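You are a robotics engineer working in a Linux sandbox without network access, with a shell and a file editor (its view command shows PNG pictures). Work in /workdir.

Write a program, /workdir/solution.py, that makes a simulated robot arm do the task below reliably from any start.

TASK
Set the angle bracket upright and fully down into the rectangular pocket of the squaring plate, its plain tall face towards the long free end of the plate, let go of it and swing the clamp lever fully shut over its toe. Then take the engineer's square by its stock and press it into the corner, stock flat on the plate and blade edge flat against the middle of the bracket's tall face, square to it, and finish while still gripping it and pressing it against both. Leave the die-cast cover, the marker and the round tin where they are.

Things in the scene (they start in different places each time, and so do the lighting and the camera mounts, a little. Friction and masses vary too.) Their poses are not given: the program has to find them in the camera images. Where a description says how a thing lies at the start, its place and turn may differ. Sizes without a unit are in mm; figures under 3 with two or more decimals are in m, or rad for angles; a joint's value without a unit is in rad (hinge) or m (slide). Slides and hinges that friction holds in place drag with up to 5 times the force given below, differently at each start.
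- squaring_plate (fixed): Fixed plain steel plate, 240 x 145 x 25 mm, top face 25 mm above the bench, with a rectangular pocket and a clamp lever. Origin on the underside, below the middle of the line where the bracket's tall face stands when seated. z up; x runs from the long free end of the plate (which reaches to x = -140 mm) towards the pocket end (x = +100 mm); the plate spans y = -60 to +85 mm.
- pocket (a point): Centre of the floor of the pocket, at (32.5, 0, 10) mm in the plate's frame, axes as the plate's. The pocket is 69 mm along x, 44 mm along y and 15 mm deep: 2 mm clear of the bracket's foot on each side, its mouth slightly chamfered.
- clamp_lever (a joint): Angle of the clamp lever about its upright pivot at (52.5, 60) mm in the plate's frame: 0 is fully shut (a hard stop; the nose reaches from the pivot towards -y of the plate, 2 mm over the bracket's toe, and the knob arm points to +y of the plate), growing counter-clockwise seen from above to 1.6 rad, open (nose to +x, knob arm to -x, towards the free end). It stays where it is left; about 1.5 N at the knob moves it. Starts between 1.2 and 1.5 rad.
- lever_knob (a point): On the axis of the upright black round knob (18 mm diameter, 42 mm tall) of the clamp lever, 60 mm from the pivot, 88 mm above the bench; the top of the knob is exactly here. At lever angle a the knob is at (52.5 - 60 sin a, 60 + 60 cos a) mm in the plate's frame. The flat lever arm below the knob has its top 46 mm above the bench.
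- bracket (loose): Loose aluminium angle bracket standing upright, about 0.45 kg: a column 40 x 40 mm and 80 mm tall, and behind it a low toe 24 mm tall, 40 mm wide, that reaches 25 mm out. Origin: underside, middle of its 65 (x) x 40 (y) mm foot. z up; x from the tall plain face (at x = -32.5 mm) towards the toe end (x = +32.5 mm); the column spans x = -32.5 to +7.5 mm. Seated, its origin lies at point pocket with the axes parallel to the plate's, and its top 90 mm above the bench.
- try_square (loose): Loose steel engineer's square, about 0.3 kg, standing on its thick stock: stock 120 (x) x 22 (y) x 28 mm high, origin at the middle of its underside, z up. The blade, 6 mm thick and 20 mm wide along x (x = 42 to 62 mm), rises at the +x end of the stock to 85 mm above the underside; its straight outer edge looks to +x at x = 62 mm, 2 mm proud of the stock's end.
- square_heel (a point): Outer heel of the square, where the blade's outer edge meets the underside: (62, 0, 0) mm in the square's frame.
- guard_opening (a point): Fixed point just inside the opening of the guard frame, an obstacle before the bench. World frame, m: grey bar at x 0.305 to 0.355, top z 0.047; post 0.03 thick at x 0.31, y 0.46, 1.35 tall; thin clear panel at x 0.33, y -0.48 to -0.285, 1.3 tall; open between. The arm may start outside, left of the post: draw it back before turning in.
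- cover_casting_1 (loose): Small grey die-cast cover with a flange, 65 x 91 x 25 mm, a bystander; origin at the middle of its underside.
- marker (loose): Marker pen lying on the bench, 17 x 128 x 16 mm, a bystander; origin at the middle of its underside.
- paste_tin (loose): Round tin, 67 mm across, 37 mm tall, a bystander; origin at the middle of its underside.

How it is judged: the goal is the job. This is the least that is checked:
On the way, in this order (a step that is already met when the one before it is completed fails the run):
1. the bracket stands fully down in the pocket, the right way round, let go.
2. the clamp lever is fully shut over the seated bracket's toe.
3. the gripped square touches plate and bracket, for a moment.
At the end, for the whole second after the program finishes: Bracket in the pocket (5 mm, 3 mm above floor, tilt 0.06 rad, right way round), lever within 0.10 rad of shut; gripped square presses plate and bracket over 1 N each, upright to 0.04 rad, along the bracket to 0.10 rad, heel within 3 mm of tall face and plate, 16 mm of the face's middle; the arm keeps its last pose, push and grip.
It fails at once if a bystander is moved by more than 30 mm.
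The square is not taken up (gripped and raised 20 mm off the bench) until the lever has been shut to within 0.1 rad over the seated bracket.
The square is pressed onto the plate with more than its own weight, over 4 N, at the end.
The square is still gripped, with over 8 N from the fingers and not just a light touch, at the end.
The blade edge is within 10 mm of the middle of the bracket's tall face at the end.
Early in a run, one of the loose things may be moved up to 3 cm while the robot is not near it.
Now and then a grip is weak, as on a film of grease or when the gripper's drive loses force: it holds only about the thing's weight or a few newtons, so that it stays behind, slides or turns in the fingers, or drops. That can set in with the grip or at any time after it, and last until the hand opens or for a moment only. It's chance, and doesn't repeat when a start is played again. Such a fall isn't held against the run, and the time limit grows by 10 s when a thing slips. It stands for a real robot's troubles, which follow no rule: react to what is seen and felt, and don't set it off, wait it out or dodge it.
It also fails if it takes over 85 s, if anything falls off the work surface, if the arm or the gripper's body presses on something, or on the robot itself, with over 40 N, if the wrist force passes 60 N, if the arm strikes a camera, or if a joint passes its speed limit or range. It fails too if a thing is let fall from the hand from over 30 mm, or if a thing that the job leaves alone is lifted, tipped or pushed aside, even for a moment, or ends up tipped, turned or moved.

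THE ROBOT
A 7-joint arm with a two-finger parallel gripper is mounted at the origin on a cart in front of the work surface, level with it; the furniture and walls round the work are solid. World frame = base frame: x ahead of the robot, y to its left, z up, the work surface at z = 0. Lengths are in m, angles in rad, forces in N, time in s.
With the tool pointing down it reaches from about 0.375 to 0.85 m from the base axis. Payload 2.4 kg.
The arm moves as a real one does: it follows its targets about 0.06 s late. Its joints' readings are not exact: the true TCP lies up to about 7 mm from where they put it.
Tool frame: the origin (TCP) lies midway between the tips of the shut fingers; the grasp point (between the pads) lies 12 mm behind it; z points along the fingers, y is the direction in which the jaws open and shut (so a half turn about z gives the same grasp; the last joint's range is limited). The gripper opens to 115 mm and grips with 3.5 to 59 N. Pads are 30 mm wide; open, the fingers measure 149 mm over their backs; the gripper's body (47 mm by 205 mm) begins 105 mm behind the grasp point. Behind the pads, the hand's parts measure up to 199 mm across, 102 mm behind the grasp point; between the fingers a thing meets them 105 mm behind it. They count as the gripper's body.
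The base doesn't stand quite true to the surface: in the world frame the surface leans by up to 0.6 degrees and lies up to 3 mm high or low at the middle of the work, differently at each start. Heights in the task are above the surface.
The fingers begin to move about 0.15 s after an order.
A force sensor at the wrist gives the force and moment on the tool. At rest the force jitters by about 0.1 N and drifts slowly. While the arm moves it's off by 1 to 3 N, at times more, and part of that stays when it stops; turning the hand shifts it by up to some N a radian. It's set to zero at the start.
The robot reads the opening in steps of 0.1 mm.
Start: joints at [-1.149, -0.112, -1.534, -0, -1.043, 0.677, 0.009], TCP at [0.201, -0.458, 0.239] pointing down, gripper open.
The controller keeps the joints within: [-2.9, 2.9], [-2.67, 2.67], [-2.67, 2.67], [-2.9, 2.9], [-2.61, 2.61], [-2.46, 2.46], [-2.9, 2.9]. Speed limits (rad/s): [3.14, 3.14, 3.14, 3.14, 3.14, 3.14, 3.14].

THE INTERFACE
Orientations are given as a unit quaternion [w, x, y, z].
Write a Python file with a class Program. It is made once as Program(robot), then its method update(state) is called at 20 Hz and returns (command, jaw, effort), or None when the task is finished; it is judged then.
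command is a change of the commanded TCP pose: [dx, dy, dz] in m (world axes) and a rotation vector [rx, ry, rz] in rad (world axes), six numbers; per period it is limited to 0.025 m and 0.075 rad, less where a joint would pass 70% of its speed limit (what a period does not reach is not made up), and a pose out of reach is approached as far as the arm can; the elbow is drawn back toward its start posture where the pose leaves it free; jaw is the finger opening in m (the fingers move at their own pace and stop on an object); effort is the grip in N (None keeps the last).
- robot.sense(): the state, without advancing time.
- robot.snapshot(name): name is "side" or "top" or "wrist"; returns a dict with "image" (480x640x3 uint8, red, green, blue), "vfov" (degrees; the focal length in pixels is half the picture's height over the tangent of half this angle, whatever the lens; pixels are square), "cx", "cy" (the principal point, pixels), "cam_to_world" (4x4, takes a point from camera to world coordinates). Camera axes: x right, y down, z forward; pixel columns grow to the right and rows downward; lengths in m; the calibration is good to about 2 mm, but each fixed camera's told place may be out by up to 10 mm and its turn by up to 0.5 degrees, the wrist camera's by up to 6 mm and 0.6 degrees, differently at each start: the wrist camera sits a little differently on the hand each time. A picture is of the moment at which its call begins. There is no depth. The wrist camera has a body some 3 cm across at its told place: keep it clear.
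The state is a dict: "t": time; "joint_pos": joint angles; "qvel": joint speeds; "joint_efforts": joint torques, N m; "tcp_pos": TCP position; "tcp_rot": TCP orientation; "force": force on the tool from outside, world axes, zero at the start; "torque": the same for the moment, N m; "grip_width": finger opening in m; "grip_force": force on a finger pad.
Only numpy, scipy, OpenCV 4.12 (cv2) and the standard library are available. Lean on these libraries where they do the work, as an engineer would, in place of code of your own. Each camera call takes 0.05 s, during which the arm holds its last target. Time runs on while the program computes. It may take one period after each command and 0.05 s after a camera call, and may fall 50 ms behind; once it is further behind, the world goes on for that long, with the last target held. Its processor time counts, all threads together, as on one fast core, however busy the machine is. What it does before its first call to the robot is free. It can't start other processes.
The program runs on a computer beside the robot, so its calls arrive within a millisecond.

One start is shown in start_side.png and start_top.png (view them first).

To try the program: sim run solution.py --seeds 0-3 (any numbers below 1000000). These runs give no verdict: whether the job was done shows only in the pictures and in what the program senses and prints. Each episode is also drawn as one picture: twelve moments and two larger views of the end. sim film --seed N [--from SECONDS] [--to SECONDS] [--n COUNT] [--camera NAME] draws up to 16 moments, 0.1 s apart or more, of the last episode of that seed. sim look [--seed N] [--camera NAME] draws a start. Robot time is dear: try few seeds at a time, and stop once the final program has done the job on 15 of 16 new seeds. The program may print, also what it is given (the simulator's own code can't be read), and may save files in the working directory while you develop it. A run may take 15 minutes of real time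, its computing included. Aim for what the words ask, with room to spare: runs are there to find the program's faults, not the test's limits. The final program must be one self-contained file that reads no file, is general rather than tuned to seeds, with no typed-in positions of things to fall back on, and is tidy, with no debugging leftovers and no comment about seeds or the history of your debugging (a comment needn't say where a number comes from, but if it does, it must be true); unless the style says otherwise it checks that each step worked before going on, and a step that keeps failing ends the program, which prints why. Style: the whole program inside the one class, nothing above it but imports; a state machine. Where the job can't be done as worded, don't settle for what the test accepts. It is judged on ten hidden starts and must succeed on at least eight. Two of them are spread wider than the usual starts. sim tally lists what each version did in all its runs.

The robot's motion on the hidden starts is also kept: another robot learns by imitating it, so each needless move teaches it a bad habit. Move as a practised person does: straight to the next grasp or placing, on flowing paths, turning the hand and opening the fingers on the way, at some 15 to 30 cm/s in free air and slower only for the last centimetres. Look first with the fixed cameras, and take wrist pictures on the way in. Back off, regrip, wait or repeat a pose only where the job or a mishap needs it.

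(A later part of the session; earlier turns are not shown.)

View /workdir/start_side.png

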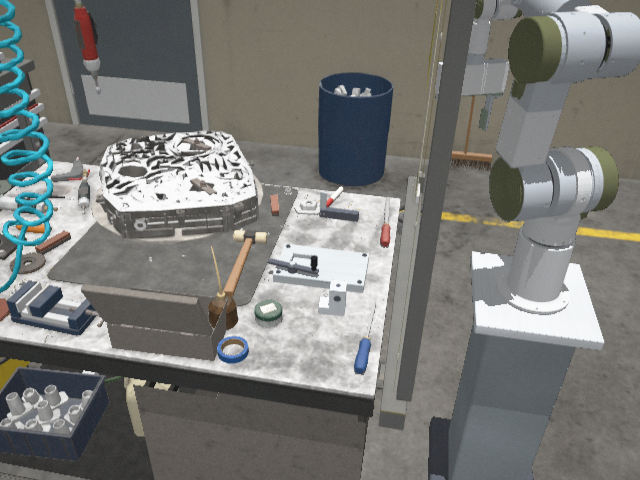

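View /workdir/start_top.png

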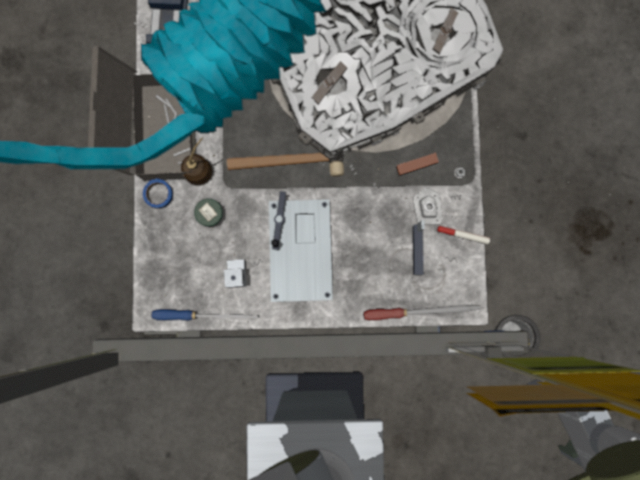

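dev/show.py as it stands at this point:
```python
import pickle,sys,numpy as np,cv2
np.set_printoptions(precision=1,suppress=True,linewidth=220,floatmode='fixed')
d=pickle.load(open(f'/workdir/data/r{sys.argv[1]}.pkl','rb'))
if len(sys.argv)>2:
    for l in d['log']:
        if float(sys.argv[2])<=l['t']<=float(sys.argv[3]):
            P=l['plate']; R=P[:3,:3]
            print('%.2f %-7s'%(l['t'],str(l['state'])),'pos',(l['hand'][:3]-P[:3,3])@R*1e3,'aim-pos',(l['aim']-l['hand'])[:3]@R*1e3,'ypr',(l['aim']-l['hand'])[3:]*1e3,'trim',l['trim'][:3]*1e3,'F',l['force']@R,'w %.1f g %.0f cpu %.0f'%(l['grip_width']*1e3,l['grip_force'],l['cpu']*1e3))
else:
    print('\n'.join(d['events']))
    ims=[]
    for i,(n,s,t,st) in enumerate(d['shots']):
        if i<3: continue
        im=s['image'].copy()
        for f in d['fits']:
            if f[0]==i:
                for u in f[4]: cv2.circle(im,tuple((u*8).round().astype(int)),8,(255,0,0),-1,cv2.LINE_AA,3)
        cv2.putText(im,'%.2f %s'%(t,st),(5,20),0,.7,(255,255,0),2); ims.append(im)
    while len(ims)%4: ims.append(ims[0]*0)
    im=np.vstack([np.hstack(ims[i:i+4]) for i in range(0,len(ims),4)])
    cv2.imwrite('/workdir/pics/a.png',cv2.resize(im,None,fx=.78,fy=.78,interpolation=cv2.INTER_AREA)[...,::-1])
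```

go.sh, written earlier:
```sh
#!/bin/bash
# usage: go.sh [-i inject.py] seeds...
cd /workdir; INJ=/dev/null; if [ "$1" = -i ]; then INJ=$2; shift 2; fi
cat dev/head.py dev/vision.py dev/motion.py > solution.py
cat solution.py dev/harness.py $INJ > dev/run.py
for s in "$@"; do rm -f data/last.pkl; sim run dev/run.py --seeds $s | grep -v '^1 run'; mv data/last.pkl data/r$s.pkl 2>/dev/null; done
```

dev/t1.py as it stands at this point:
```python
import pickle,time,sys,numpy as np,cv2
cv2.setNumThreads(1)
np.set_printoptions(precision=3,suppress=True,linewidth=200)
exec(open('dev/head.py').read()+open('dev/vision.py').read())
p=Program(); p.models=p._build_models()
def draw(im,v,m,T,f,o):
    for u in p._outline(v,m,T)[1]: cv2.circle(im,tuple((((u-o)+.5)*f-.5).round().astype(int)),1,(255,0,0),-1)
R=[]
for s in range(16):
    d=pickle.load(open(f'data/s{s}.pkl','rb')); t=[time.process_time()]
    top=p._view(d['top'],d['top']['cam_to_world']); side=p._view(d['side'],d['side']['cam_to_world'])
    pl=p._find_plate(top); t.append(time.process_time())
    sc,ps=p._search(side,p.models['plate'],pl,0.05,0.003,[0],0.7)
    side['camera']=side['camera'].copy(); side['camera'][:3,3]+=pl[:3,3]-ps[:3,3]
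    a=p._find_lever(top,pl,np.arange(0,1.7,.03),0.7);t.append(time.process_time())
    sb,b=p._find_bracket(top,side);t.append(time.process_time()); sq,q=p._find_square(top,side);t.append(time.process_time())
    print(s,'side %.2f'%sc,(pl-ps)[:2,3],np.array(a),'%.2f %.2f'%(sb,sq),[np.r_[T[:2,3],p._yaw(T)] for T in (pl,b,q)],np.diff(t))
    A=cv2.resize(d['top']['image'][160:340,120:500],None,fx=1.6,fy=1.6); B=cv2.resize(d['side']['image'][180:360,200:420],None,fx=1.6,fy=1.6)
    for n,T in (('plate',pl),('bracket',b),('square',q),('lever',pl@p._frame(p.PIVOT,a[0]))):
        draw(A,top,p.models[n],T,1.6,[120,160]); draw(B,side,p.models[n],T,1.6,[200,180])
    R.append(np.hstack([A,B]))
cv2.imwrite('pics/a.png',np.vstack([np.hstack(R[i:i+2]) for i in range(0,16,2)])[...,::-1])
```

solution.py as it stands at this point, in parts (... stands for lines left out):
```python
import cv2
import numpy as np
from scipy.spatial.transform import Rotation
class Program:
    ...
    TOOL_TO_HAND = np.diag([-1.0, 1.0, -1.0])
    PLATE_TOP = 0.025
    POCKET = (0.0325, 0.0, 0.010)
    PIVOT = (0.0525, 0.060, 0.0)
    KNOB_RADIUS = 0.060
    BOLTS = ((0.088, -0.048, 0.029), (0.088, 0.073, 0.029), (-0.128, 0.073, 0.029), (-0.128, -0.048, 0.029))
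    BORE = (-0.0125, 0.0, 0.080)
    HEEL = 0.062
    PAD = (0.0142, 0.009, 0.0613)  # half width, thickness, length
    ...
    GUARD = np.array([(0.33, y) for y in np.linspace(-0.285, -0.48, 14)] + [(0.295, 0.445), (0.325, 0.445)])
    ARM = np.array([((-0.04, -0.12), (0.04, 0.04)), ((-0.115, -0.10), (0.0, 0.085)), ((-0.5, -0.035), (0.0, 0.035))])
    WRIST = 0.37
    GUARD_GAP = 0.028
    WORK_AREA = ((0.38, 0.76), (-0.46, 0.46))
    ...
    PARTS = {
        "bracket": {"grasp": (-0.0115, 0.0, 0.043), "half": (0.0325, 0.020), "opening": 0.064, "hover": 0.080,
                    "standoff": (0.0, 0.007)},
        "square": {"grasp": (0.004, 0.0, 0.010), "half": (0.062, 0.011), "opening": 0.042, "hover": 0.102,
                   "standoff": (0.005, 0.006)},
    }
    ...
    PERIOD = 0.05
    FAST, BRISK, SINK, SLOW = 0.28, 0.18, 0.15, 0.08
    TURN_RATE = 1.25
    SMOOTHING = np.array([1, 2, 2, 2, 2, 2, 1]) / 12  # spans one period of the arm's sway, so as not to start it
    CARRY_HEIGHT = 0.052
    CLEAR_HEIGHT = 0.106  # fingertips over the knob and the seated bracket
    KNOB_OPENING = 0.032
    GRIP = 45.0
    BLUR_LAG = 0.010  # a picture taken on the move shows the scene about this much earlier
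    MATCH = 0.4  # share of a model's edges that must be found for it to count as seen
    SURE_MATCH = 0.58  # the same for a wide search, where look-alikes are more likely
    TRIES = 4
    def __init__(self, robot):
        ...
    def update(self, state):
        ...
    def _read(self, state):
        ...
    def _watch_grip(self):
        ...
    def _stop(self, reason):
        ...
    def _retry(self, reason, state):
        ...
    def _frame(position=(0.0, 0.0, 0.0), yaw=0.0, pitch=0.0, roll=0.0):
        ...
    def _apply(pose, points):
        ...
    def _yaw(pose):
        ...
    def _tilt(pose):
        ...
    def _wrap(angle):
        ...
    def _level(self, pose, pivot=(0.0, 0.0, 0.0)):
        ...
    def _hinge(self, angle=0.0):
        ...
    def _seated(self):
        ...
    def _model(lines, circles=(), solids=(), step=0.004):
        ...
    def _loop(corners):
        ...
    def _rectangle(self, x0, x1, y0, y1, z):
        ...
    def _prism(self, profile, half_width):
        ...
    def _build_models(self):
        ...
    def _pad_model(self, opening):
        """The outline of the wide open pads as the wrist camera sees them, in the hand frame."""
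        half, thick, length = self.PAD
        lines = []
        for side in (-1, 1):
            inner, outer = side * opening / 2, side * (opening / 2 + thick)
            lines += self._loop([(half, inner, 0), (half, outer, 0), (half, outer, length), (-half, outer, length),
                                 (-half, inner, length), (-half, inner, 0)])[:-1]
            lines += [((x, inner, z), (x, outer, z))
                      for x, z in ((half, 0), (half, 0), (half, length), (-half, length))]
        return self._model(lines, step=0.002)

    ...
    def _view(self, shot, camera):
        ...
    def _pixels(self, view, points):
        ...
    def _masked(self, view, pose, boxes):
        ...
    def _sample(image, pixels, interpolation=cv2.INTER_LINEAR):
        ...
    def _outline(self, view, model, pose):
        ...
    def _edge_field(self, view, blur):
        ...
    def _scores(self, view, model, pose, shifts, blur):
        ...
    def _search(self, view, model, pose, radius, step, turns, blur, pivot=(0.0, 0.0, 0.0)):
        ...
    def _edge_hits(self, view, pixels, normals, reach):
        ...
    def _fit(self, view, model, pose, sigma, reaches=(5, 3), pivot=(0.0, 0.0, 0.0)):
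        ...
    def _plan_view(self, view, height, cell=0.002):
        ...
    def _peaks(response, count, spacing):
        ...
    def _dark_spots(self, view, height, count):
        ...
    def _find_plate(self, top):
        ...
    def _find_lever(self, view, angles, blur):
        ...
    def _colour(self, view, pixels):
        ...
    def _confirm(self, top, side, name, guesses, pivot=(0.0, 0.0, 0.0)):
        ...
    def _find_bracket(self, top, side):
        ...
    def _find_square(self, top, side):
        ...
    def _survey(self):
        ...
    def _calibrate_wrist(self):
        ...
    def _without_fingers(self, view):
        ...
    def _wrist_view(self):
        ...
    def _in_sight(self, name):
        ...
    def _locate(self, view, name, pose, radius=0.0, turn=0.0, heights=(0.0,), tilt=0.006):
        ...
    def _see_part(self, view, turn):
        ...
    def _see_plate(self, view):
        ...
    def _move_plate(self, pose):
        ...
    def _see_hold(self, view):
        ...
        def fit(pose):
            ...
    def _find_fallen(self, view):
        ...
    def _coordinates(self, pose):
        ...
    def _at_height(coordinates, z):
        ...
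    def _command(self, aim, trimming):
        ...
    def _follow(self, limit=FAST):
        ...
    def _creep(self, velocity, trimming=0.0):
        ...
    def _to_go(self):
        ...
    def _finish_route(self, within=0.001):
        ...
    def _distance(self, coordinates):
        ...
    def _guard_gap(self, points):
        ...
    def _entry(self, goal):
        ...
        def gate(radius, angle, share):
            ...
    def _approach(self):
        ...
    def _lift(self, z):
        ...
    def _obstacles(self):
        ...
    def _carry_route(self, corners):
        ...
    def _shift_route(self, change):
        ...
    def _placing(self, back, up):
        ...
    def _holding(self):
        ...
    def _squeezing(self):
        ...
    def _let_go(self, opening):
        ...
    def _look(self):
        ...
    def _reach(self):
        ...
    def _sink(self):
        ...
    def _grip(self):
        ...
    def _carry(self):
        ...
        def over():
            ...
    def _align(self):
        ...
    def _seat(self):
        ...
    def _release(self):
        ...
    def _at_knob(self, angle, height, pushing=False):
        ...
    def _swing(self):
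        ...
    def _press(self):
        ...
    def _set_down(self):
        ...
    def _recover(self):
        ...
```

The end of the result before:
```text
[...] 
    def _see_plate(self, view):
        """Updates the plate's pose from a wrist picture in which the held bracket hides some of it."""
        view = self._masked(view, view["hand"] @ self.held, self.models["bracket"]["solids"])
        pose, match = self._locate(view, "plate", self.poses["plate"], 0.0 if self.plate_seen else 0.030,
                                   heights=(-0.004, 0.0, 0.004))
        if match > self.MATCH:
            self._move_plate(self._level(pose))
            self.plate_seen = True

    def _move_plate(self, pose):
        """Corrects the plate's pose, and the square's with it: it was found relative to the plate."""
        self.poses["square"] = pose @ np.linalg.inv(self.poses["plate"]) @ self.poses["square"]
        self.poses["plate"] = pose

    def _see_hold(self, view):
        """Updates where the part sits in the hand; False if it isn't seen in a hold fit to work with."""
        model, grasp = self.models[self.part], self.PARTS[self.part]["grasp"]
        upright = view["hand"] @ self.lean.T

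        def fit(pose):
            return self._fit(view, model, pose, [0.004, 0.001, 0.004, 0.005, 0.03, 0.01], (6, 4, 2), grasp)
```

```bash
cd /workdir && python3 - <<'E'
s=open('dev/vision.py').read()
s=s.replace('''as the wrist camera sees them, in the hand frame."""''','''as the wrist camera sees them, in the hand frame; tips count extra."""''')
open('dev/vision.py','w').write(s)
E
cat dev/head.py dev/vision.py dev/motion.py > solution.py; awk 'length>120' solution.py; sim run solution.py --seeds 300-305
```

```text
seed 300: ran (16.28 s, 0.33 s of it while the program computed)
  peaks (forces smoothed over 0.04 s; joint_speed as a share of its limit): {'wrist_N': 19.05, 'joint_speed': 0.43}
  printed:
    Done at 15.0 s: the square is pressed on the bracket with 14 N and on the plate with 14 N
seed 301: ran (17.72 s, 0.32 s of it while the program computed)
  peaks (forces smoothed over 0.04 s; joint_speed as a share of its limit): {'wrist_N': 17.5, 'joint_speed': 0.51}
  printed:
    Done at 16.4 s: the square is pressed on the bracket with 14 N and on the plate with 12 N
seed 302: ran (16.89 s, 0.34 s of it while the program computed)
  peaks (forces smoothed over 0.04 s; joint_speed as a share of its limit): {'wrist_N': 19.47, 'joint_speed': 0.43}
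  printed:
    Done at 15.6 s: the square is pressed on the bracket with 14 N and on the plate with 16 N
seed 303: ran (17.6 s, 0.3 s of it while the program computed)
  peaks (forces smoothed over 0.04 s; joint_speed as a share of its limit): {'wrist_N': 19.77, 'joint_speed': 0.44}
  printed:
    11.8 s: the square has been moved, trying again
    Done at 16.3 s: the square is pressed on the bracket with 14 N and on the plate with 17 N
seed 304: ran (17.02 s, 0.32 s of it while the program computed)
  peaks (forces smoothed over 0.04 s; joint_speed as a share of its limit): {'wrist_N': 17.99, 'joint_speed': 0.43}
  printed:
    Done at 15.7 s: the square is pressed on the bracket with 14 N and on the plate with 14 N
seed 305: ran (18.38 s, 0.33 s of it while the program computed)
  peaks (forces smoothed over 0.04 s; joint_speed as a share of its limit): {'wrist_N': 20.47, 'joint_speed': 0.54}
  printed:
    Done at 17.1 s: the square is pressed on the bracket with 14 N and on the plate with 14 N
seed 300 drawn, picture: /workdir/pics/film_101_300.png
seed 301 drawn, picture: /workdir/pics/film_101_301.png
seed 302 drawn, picture: /workdir/pics/film_101_302.png
seed 303 drawn, picture: /workdir/pics/film_101_303.png
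seed 304 drawn, picture: /workdir/pics/film_101_304.png
seed 305 drawn, picture: /workdir/pics/film_101_305.png
6 run
```

View /workdir/pics/film_101_303.png

```bash
cd /workdir && sim film --seed 303 --from 10 --to 13.5 --n 16
```

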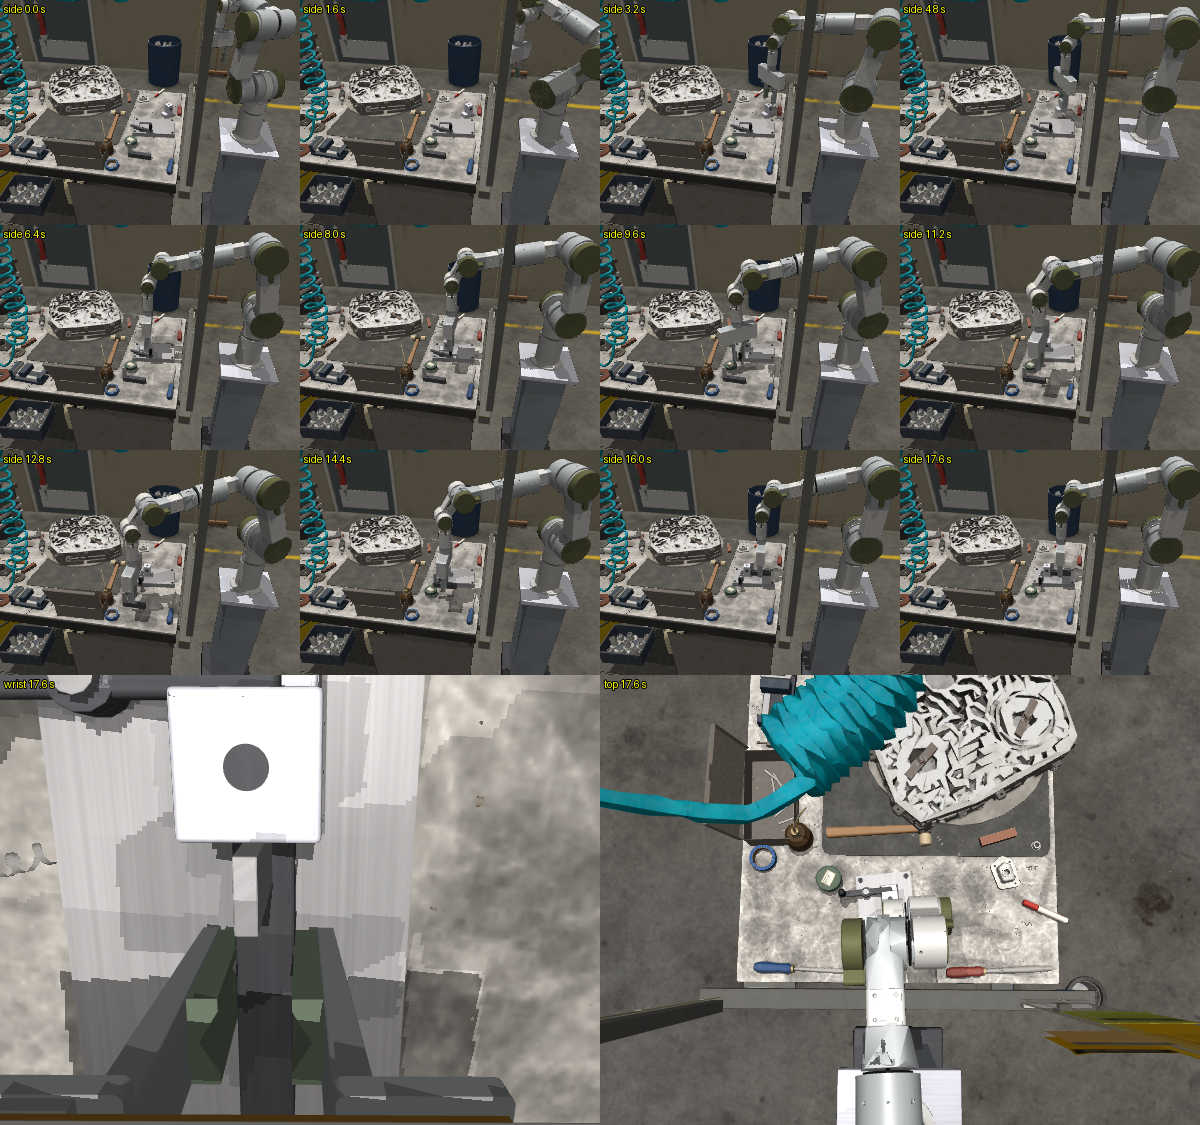

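```text
picture: /workdir/pics/part_8_303.png
```

```bash
cd /workdir && dev/go.sh 303; python3 dev/show.py 303
```

View /workdir/pics/a.png

```text
seed 303: ran (22.51 s, 0.41 s of it while the program computed)
  peaks (forces smoothed over 0.04 s; joint_speed as a share of its limit): {'wrist_N': 19.58, 'joint_speed': 0.45}
  printed:
    14.6 s: the square gave way in the fingers, trying again
    Done at 20.1 s: the square is pressed on the bracket with 14 N and on the plate with 12 N
    min guard gap 0.035 lean 0.00 max cpu 176 ms
seed 303 drawn, picture: /workdir/pics/film_102_303.png
  0.00 lever 1.200 score 0.74
  confirm bracket 0.63
  confirm square 0.68
  confirm square 0.68
  pads m=0.94
0.00 -> reach
  2.68 reach loc bracket m=0.70 w=[ 471.4 -118.    -7.8] ypr=[0.763 0.002 0.002]  hand=[  62.   -25.7 -168.8] [ 0.338  0.003 -0.002] moved [-14.9   2.6  -7.8]
2.68 -> sink
  3.23 sink loc bracket m=0.77 w=[ 470.9 -118.3   -8.7] ypr=[0.775 0.003 0.002]  hand=[  13.3    2.2 -112.7] [0.025 0.009 0.002] moved [-0.4 -0.3 -0.9]
3.68 -> grip
4.08 -> carry
  5.23 carry hold bracket m=0.79 w=[569.8  -9.7  46.2] ypr=[ 0.279 -0.005 -0.001]  hand=[ 10.5   0.2 -45.3] [0.005 0.    0.   ]
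  5.23 carry loc plate m=0.49 w=[553.1  24.8  -6.7] ypr=[0.108 0.    0.002]  hand=[  3.4  38.  -98. ] [-0.165  0.006  0.002] moved [-16.4   1.1   2. ]
  5.73 align hold bracket m=0.76 w=[588.9  27.3  36.4] ypr=[ 0.111 -0.008 -0.003]  hand=[ 10.6   0.1 -45.2] [0.007 0.    0.   ]
  5.73 align loc plate m=0.72 w=[553.   24.5  -6.9] ypr=[ 0.109  0.003 -0.001]  hand=[-25.8   1.2 -88.2] [0.005 0.011 0.002] moved [-0.1 -0.3 -0.2]
5.73 -> seat
6.73 -> release
  6.98 release loc bracket m=0.73 w=[586.8  28.1   1.4] ypr=[ 0.106  0.006 -0.002]  hand=[ 10.6   0.3 -42.1] [ 0.004  0.01  -0.002] moved [ 1.6 -0.   0.8]
  6.98 lever 1.210 score 0.49
6.98 -> swing
  9.73 lever -0.020 score 0.72
10.18 -> reach
  10.73 reach loc square m=0.52 w=[597.1 280.5 -11. ] ypr=[-0.058  0.002 -0.   ]  hand=[ -29.2   69.  -114. ] [ 0.52   0.007 -0.003] moved [33.3 -0.3 -1.6]
10.73 -> sink
  11.43 sink loc square m=0.79 w=[597.4 279.6  -9.3] ypr=[-0.034  0.006 -0.007]  hand=[ -6.9   0.1 -85. ] [ 0.028  0.009 -0.009] moved [ 0.3 -0.9  1.7]
11.93 -> grip
12.33 -> carry
  14.38 align hold square m=0.77 w=[481.4  18.2  25.2] ypr=[0.111 0.005 0.001]  hand=[ -5.1   0.  -10.3] [0.001 0.    0.   ]
14.38 -> press
14.58 -> recover
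  15.83 recover fallen square m=0.89 w=[491.1  17.9  17.3] ypr=[0.11 0.   0.  ]  hand=[   6.2    0.8 -121.9] [0.003 0.002 0.001][0.5  0.52 0.89]
  15.83 reach loc square m=0.91 w=[492.2  17.9  19.2] ypr=[ 0.109  0.001 -0.002]  hand=[   6.1    1.  -124.2] [0.001 0.01  0.   ] moved [ 1.2 -0.   1.9]
15.83 -> sink
  16.56 sink loc square m=0.88 w=[491.8  17.8  20.1] ypr=[ 0.109  0.001 -0.001]  hand=[ -4.1   1.6 -75.7] [ 0.002  0.001 -0.   ] moved [-0.4 -0.1  0.9]
17.01 -> grip
17.41 -> carry
  18.11 align hold square m=0.78 w=[477.9  17.5  24.5] ypr=[0.11  0.004 0.001]  hand=[ -5.5  -0.  -12.5] [-0.  0. -0.]
18.11 -> press
20.06 -> None
```

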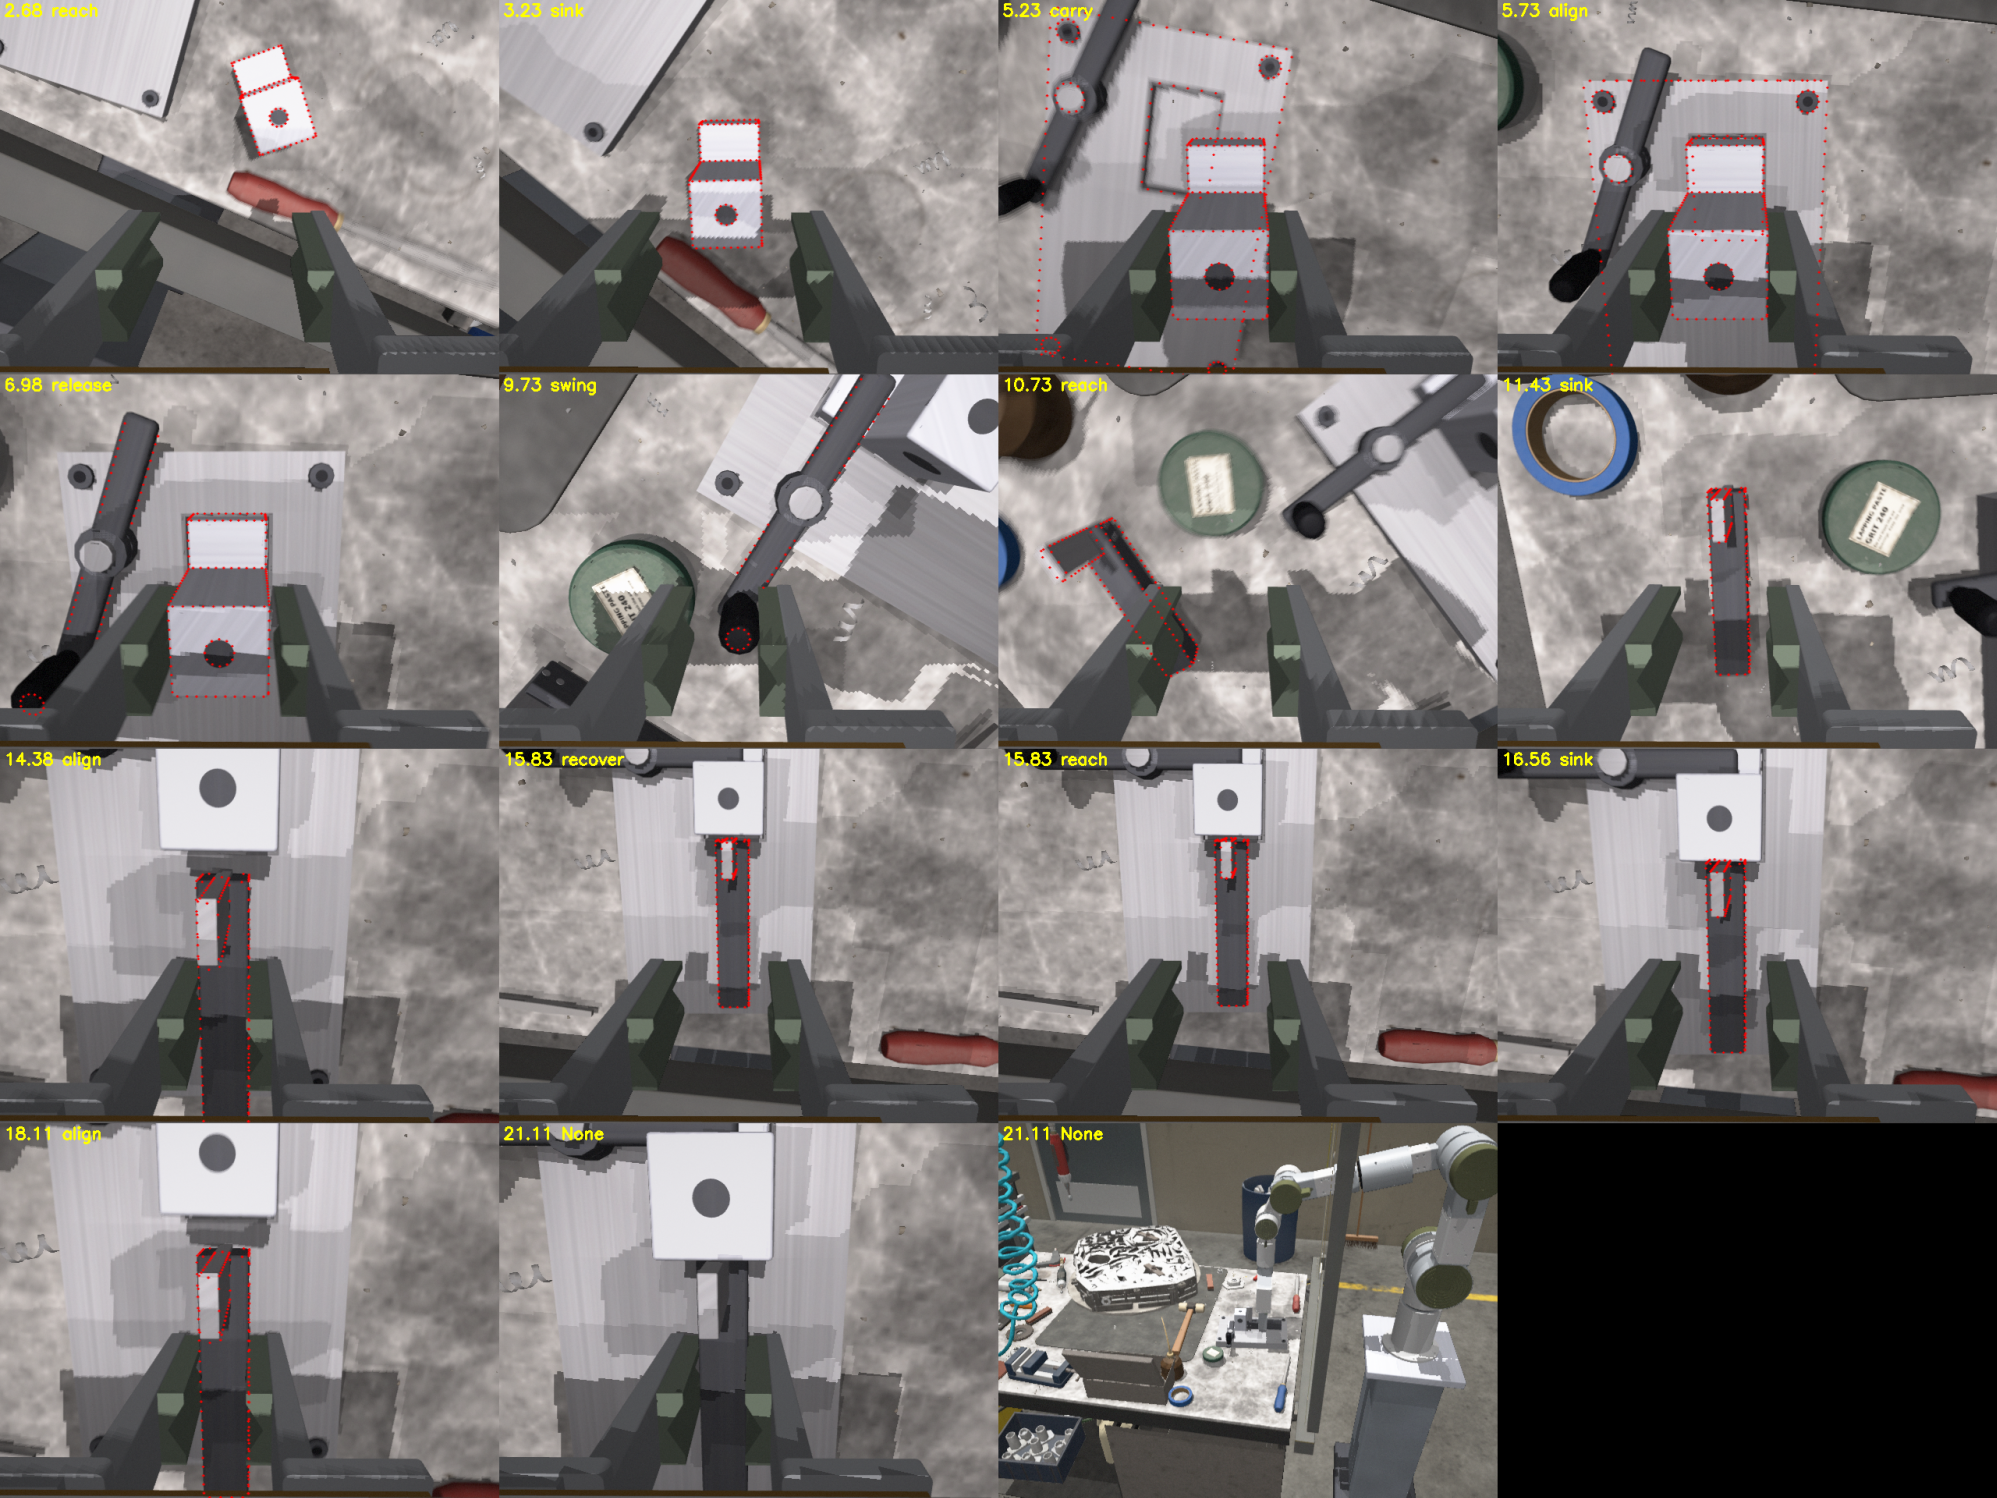

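```bash
cd /workdir && python3 dev/show.py 303 14.1 14.9; python3 dev/show.py 303 17.9 21.2 | awk 'NR%2'
```

```text
14.13 carry   pos [-69.4   9.1  65.9] aim-pos [  0.9  -8.6 -13.2] ypr [3.0 7.5 0.4] trim [-2.2  5.2 -9.3] F [-1.8  4.4 -2.5] w 21.8 g 45 cpu 0
14.18 carry   pos [-68.1   4.2  63.8] aim-pos [  1.5  -4.2 -14.2] ypr [1.5 8.3 0.6] trim [-2.2  5.2 -9.4] F [-0.0  4.2 -1.1] w 21.8 g 45 cpu 0
14.23 carry   pos [-66.0   1.7  59.0] aim-pos [  1.1  -1.7 -11.9] ypr [0.6 9.3 0.5] trim [-2.3  5.2 -9.4] F [ 1.5  3.8 -1.5] w 21.8 g 45 cpu 0
14.28 carry   pos [-66.3   1.1  52.9] aim-pos [ 2.7 -1.1 -7.9] ypr [ 0.0  4.0 -0.1] trim [-2.3  5.1 -9.4] F [ 0.8  3.5 -3.3] w 21.8 g 45 cpu 0
14.33 carry   pos [-67.3   1.6  47.6] aim-pos [ 4.7 -1.6 -4.1] ypr [-0.6 -3.0 -1.0] trim [-2.0  5.0 -9.4] F [ 0.9  5.2 -3.7] w 21.8 g 45 cpu 0
14.38 press   pos [-66.8   1.5  44.0] aim-pos [ 6.0 -1.7 -1.5] ypr [-0.6 -5.7 -1.2] trim [-2.0  5.0 -9.4] F [ 0.3  6.0 -4.0] w 21.8 g 45 cpu 11
14.48 press   pos [-63.6   1.1  41.7] aim-pos [ 4.5 -1.5 -0.2] ypr [-0.4 -2.8 -0.9] trim [-2.0  5.0 -9.4] F [ 1.4  5.6 -3.6] w 21.8 g 45 cpu 1
14.53 press   pos [-62.2   0.9  42.0] aim-pos [ 1.6 -0.6 -0.2] ypr [-0.3 -1.9 -0.7] trim [-2.0  5.0 -9.4] F [-0.3  5.8 -1.5] w 21.9 g 37 cpu 0
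14.58 recover pos [-58.9   0.4  41.5] aim-pos [-1.7 -0.2  0.3] ypr [ 0.2  2.8 -0.4] trim [-2.0  5.0 -9.4] F [ 1.9  5.3 -1.5] w 21.9 g 36 cpu 0
14.63 recover pos [-58.6   0.3  40.9] aim-pos [-2.0 -0.1  0.8] ypr [ 0.3  4.3 -0.2] trim [-2.0  5.0 -9.4] F [ 2.1  4.7 -3.8] w 21.9 g 36 cpu 0
14.68 recover pos [-59.5   0.8  41.2] aim-pos [-1.1 -0.5  0.5] ypr [-0.2  2.0 -0.6] trim [-2.0  5.0 -9.4] F [-1.5  5.3 -2.2] w 21.9 g 36 cpu 0
14.73 recover pos [-57.6   0.4  41.4] aim-pos [-3.1 -0.2  0.3] ypr [ 0.1  6.2 -0.2] trim [-2.0  5.0 -9.4] F [ 3.1  4.6 -2.7] w 21.9 g 36 cpu 0
14.78 recover pos [-58.7   0.2  41.7] aim-pos [-1.9  0.0  0.0] ypr [ 0.7  3.9 -0.2] trim [-2.0  5.0 -9.4] F [-0.5  4.9  0.0] w 24.6 g 0 cpu 0
14.83 recover pos [-57.8   0.3  41.6] aim-pos [-2.8 -0.1  0.2] ypr [ 0.9  5.7 -0.4] trim [-2.0  5.0 -9.4] F [ 2.1  5.3 -0.4] w 29.6 g 0 cpu 0
14.88 recover pos [-58.7   0.1  41.5] aim-pos [-1.9  0.1  0.6] ypr [ 1.3  3.7 -0.3] trim [-2.2  5.0 -9.4] F [-0.1  5.3  0.1] w 35.4 g 0 cpu 0
17.91 carry   pos [-63.6   0.8  60.0] aim-pos [-5.6 -0.8 -9.4] ypr [-1.0  9.3 -0.0] trim [-3.1  5.6 -9.1] F [ 1.5  5.2 -0.2] w 21.8 g 45 cpu 0
18.01 carry   pos [-71.4   1.5  52.7] aim-pos [ 5.6 -1.5 -7.5] ypr [-1.4 -2.9 -1.2] trim [-3.1  5.6 -9.1] F [ 1.1  6.5 -2.9] w 21.8 g 45 cpu 0
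18.11 press   pos [-69.4   1.2  45.6] aim-pos [ 6.5 -1.4 -3.3] ypr [-1.4 -3.9 -1.0] trim [-3.1  5.6 -9.1] F [ 3.1  4.9 -2.0] w 21.8 g 45 cpu 11
18.26 press   pos [-68.1   1.1  40.4] aim-pos [ 8.8 -1.6  2.2] ypr [-1.7 -7.2 -1.0] trim [-3.1  5.6 -9.1] F [-0.9  4.9 -1.8] w 21.8 g 45 cpu 0
18.36 press   pos [-62.7   0.7  40.6] aim-pos [ 6.9 -1.5  1.9] ypr [-0.8 -1.0 -0.8] trim [-3.1  5.6 -9.1] F [-0.0  5.5 -2.7] w 21.8 g 45 cpu 0
18.46 press   pos [-56.9   0.5  41.3] aim-pos [ 4.5 -1.4  0.7] ypr [ 0.3  4.9 -0.5] trim [-3.1  5.6 -9.1] F [ 1.3  5.4 -2.5] w 21.8 g 45 cpu 0
18.56 press   pos [-54.7   0.3  41.0] aim-pos [ 5.8 -1.3  0.4] ypr [ 1.2 -0.1 -0.8] trim [-3.1  5.6 -9.1] F [-1.1  5.5 -1.6] w 21.8 g 45 cpu 0
18.66 press   pos [-54.6   0.2  39.8] aim-pos [ 8.7 -1.3  1.9] ypr [  1.1 -10.1  -1.3] trim [-3.1  5.6 -9.1] F [-6.9  6.8  5.8] w 21.8 g 45 cpu 0
18.76 press   pos [-54.6   0.0  40.0] aim-pos [10.1 -1.2  2.3] ypr [  0.8 -14.4  -1.2] trim [-3.1  5.6 -9.1] F [-9.5  6.9  5.8] w 21.8 g 45 cpu 0
18.86 press   pos [-54.5  -0.0  40.1] aim-pos [11.3 -1.1  2.9] ypr [  0.8 -14.7  -1.0] trim [-3.1  5.6 -9.1] F [-9.9  7.0  4.9] w 21.8 g 45 cpu 0
18.96 press   pos [-54.5  -0.0  40.1] aim-pos [12.3 -1.1  3.5] ypr [  0.8 -14.8  -0.9] trim [-3.1  5.6 -9.1] F [-10.5   7.4   5.3] w 21.8 g 45 cpu 0
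19.06 press   pos [-54.5  -0.0  40.1] aim-pos [13.2 -1.1  4.1] ypr [  0.7 -14.9  -0.8] trim [-3.1  5.6 -9.1] F [-10.8   7.5   5.5] w 21.8 g 45 cpu 0
19.16 press   pos [-54.5  -0.1  40.1] aim-pos [13.8 -1.0  4.7] ypr [  0.6 -14.9  -0.7] trim [-3.1  5.6 -9.1] F [-11.2   7.8   5.7] w 21.8 g 45 cpu 0
19.26 press   pos [-54.5  -0.2  40.2] aim-pos [14.6 -0.9  4.0] ypr [  0.9 -14.4  -0.4] trim [-3.1  5.6 -9.1] F [-10.6   7.6   2.2] w 21.8 g 45 cpu 0
19.36 press   pos [-54.4  -0.4  40.2] aim-pos [15.3 -0.5  2.1] ypr [  1.0 -14.1  -0.1] trim [-3.1  5.6 -9.1] F [-11.9   7.3   1.8] w 21.8 g 45 cpu 0
19.46 press   pos [-54.4  -0.4  40.0] aim-pos [14.8 -0.4  2.0] ypr [  0.8 -13.4   0.0] trim [-3.1  5.6 -9.1] F [-14.8   7.7   9.4] w 21.8 g 45 cpu 0
19.56 press   pos [-54.4  -0.4  39.8] aim-pos [13.9 -0.2  2.2] ypr [  0.8 -10.2   0.2] trim [-3.1  5.6 -9.1] F [-14.7   7.5  10.4] w 21.8 g 45 cpu 0
19.66 press   pos [-54.4  -0.4  39.6] aim-pos [13.6 -0.1  2.1] ypr [ 0.9 -5.0  0.6] trim [-3.1  5.6 -9.1] F [-13.4   7.0   7.6] w 21.8 g 45 cpu 0
19.76 press   pos [-54.4  -0.4  39.5] aim-pos [13.6  0.0  2.0] ypr [ 0.9 -1.4  0.8] trim [-3.1  5.6 -9.1] F [-12.7   7.5   7.8] w 21.8 g 45 cpu 0
19.86 press   pos [-54.4  -0.4  39.5] aim-pos [13.7  0.1  1.9] ypr [ 0.7 -0.2  0.9] trim [-3.1  5.6 -9.1] F [-12.9   7.5   9.2] w 21.8 g 45 cpu 0
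19.96 press   pos [-54.4  -0.4  39.5] aim-pos [13.6  0.3  1.7] ypr [ 0.3 -0.2  0.9] trim [-3.1  5.6 -9.1] F [-13.1   7.5  10.0] w 21.8 g 45 cpu 0
20.06 None    pos [-54.4  -0.4  39.5] aim-pos [13.5  0.3  1.7] ypr [ 0.0 -0.1  0.9] trim [-3.1  5.6 -9.1] F [-13.2   7.5  10.9] w 21.8 g 45 cpu 0
20.16 None    pos [-54.4  -0.4  39.5] aim-pos [13.5  0.3  1.7] ypr [-0.1 -0.0  0.9] trim [-3.1  5.6 -9.1] F [-13.3   7.5  11.4] w 21.8 g 45 cpu 0
20.26 None    pos [-54.4  -0.4  39.5] aim-pos [13.5  0.3  1.7] ypr [-0.2 -0.0  0.9] trim [-3.1  5.6 -9.1] F [-13.4   7.6  11.5] w 21.8 g 45 cpu 0
20.36 None    pos [-54.4  -0.4  39.5] aim-pos [13.5  0.3  1.7] ypr [-0.2 -0.1  0.9] trim [-3.1  5.6 -9.1] F [-13.3   7.5  11.5] w 21.8 g 45 cpu 0
20.46 None    pos [-54.4  -0.4  39.5] aim-pos [13.5  0.3  1.7] ypr [-0.2 -0.1  0.9] trim [-3.1  5.6 -9.1] F [-13.3   7.5  11.5] w 21.8 g 45 cpu 0
20.56 None    pos [-54.4  -0.4  39.5] aim-pos [13.5  0.4  1.7] ypr [-0.2 -0.1  0.9] trim [-3.1  5.6 -9.1] F [-13.4   7.4  11.6] w 21.8 g 45 cpu 0
20.66 None    pos [-54.4  -0.4  39.5] aim-pos [13.5  0.4  1.7] ypr [-0.2 -0.1  0.9] trim [-3.1  5.6 -9.1] F [-13.4   7.5  11.5] w 21.8 g 45 cpu 1
20.76 None    pos [-54.4  -0.4  39.5] aim-pos [13.5  0.3  1.7] ypr [-0.2 -0.0  0.9] trim [-3.1  5.6 -9.1] F [-13.4   7.5  11.5] w 21.8 g 45 cpu 0
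20.86 None    pos [-54.4  -0.4  39.5] aim-pos [13.5  0.3  1.7] ypr [-0.2 -0.1  0.9] trim [-3.1  5.6 -9.1] F [-13.4   7.6  11.6] w 21.8 g 45 cpu 1
20.96 None    pos [-54.4  -0.4  39.5] aim-pos [13.5  0.4  1.7] ypr [-0.1 -0.1  0.9] trim [-3.1  5.6 -9.1] F [-13.4   7.6  11.6] w 21.8 g 45 cpu 0
21.06 None    pos [-54.4  -0.4  39.5] aim-pos [13.5  0.4  1.7] ypr [-0.2 -0.1  0.9] trim [-3.1  5.6 -9.1] F [-13.4   7.6  11.5] w 21.8 g 45 cpu 0
```

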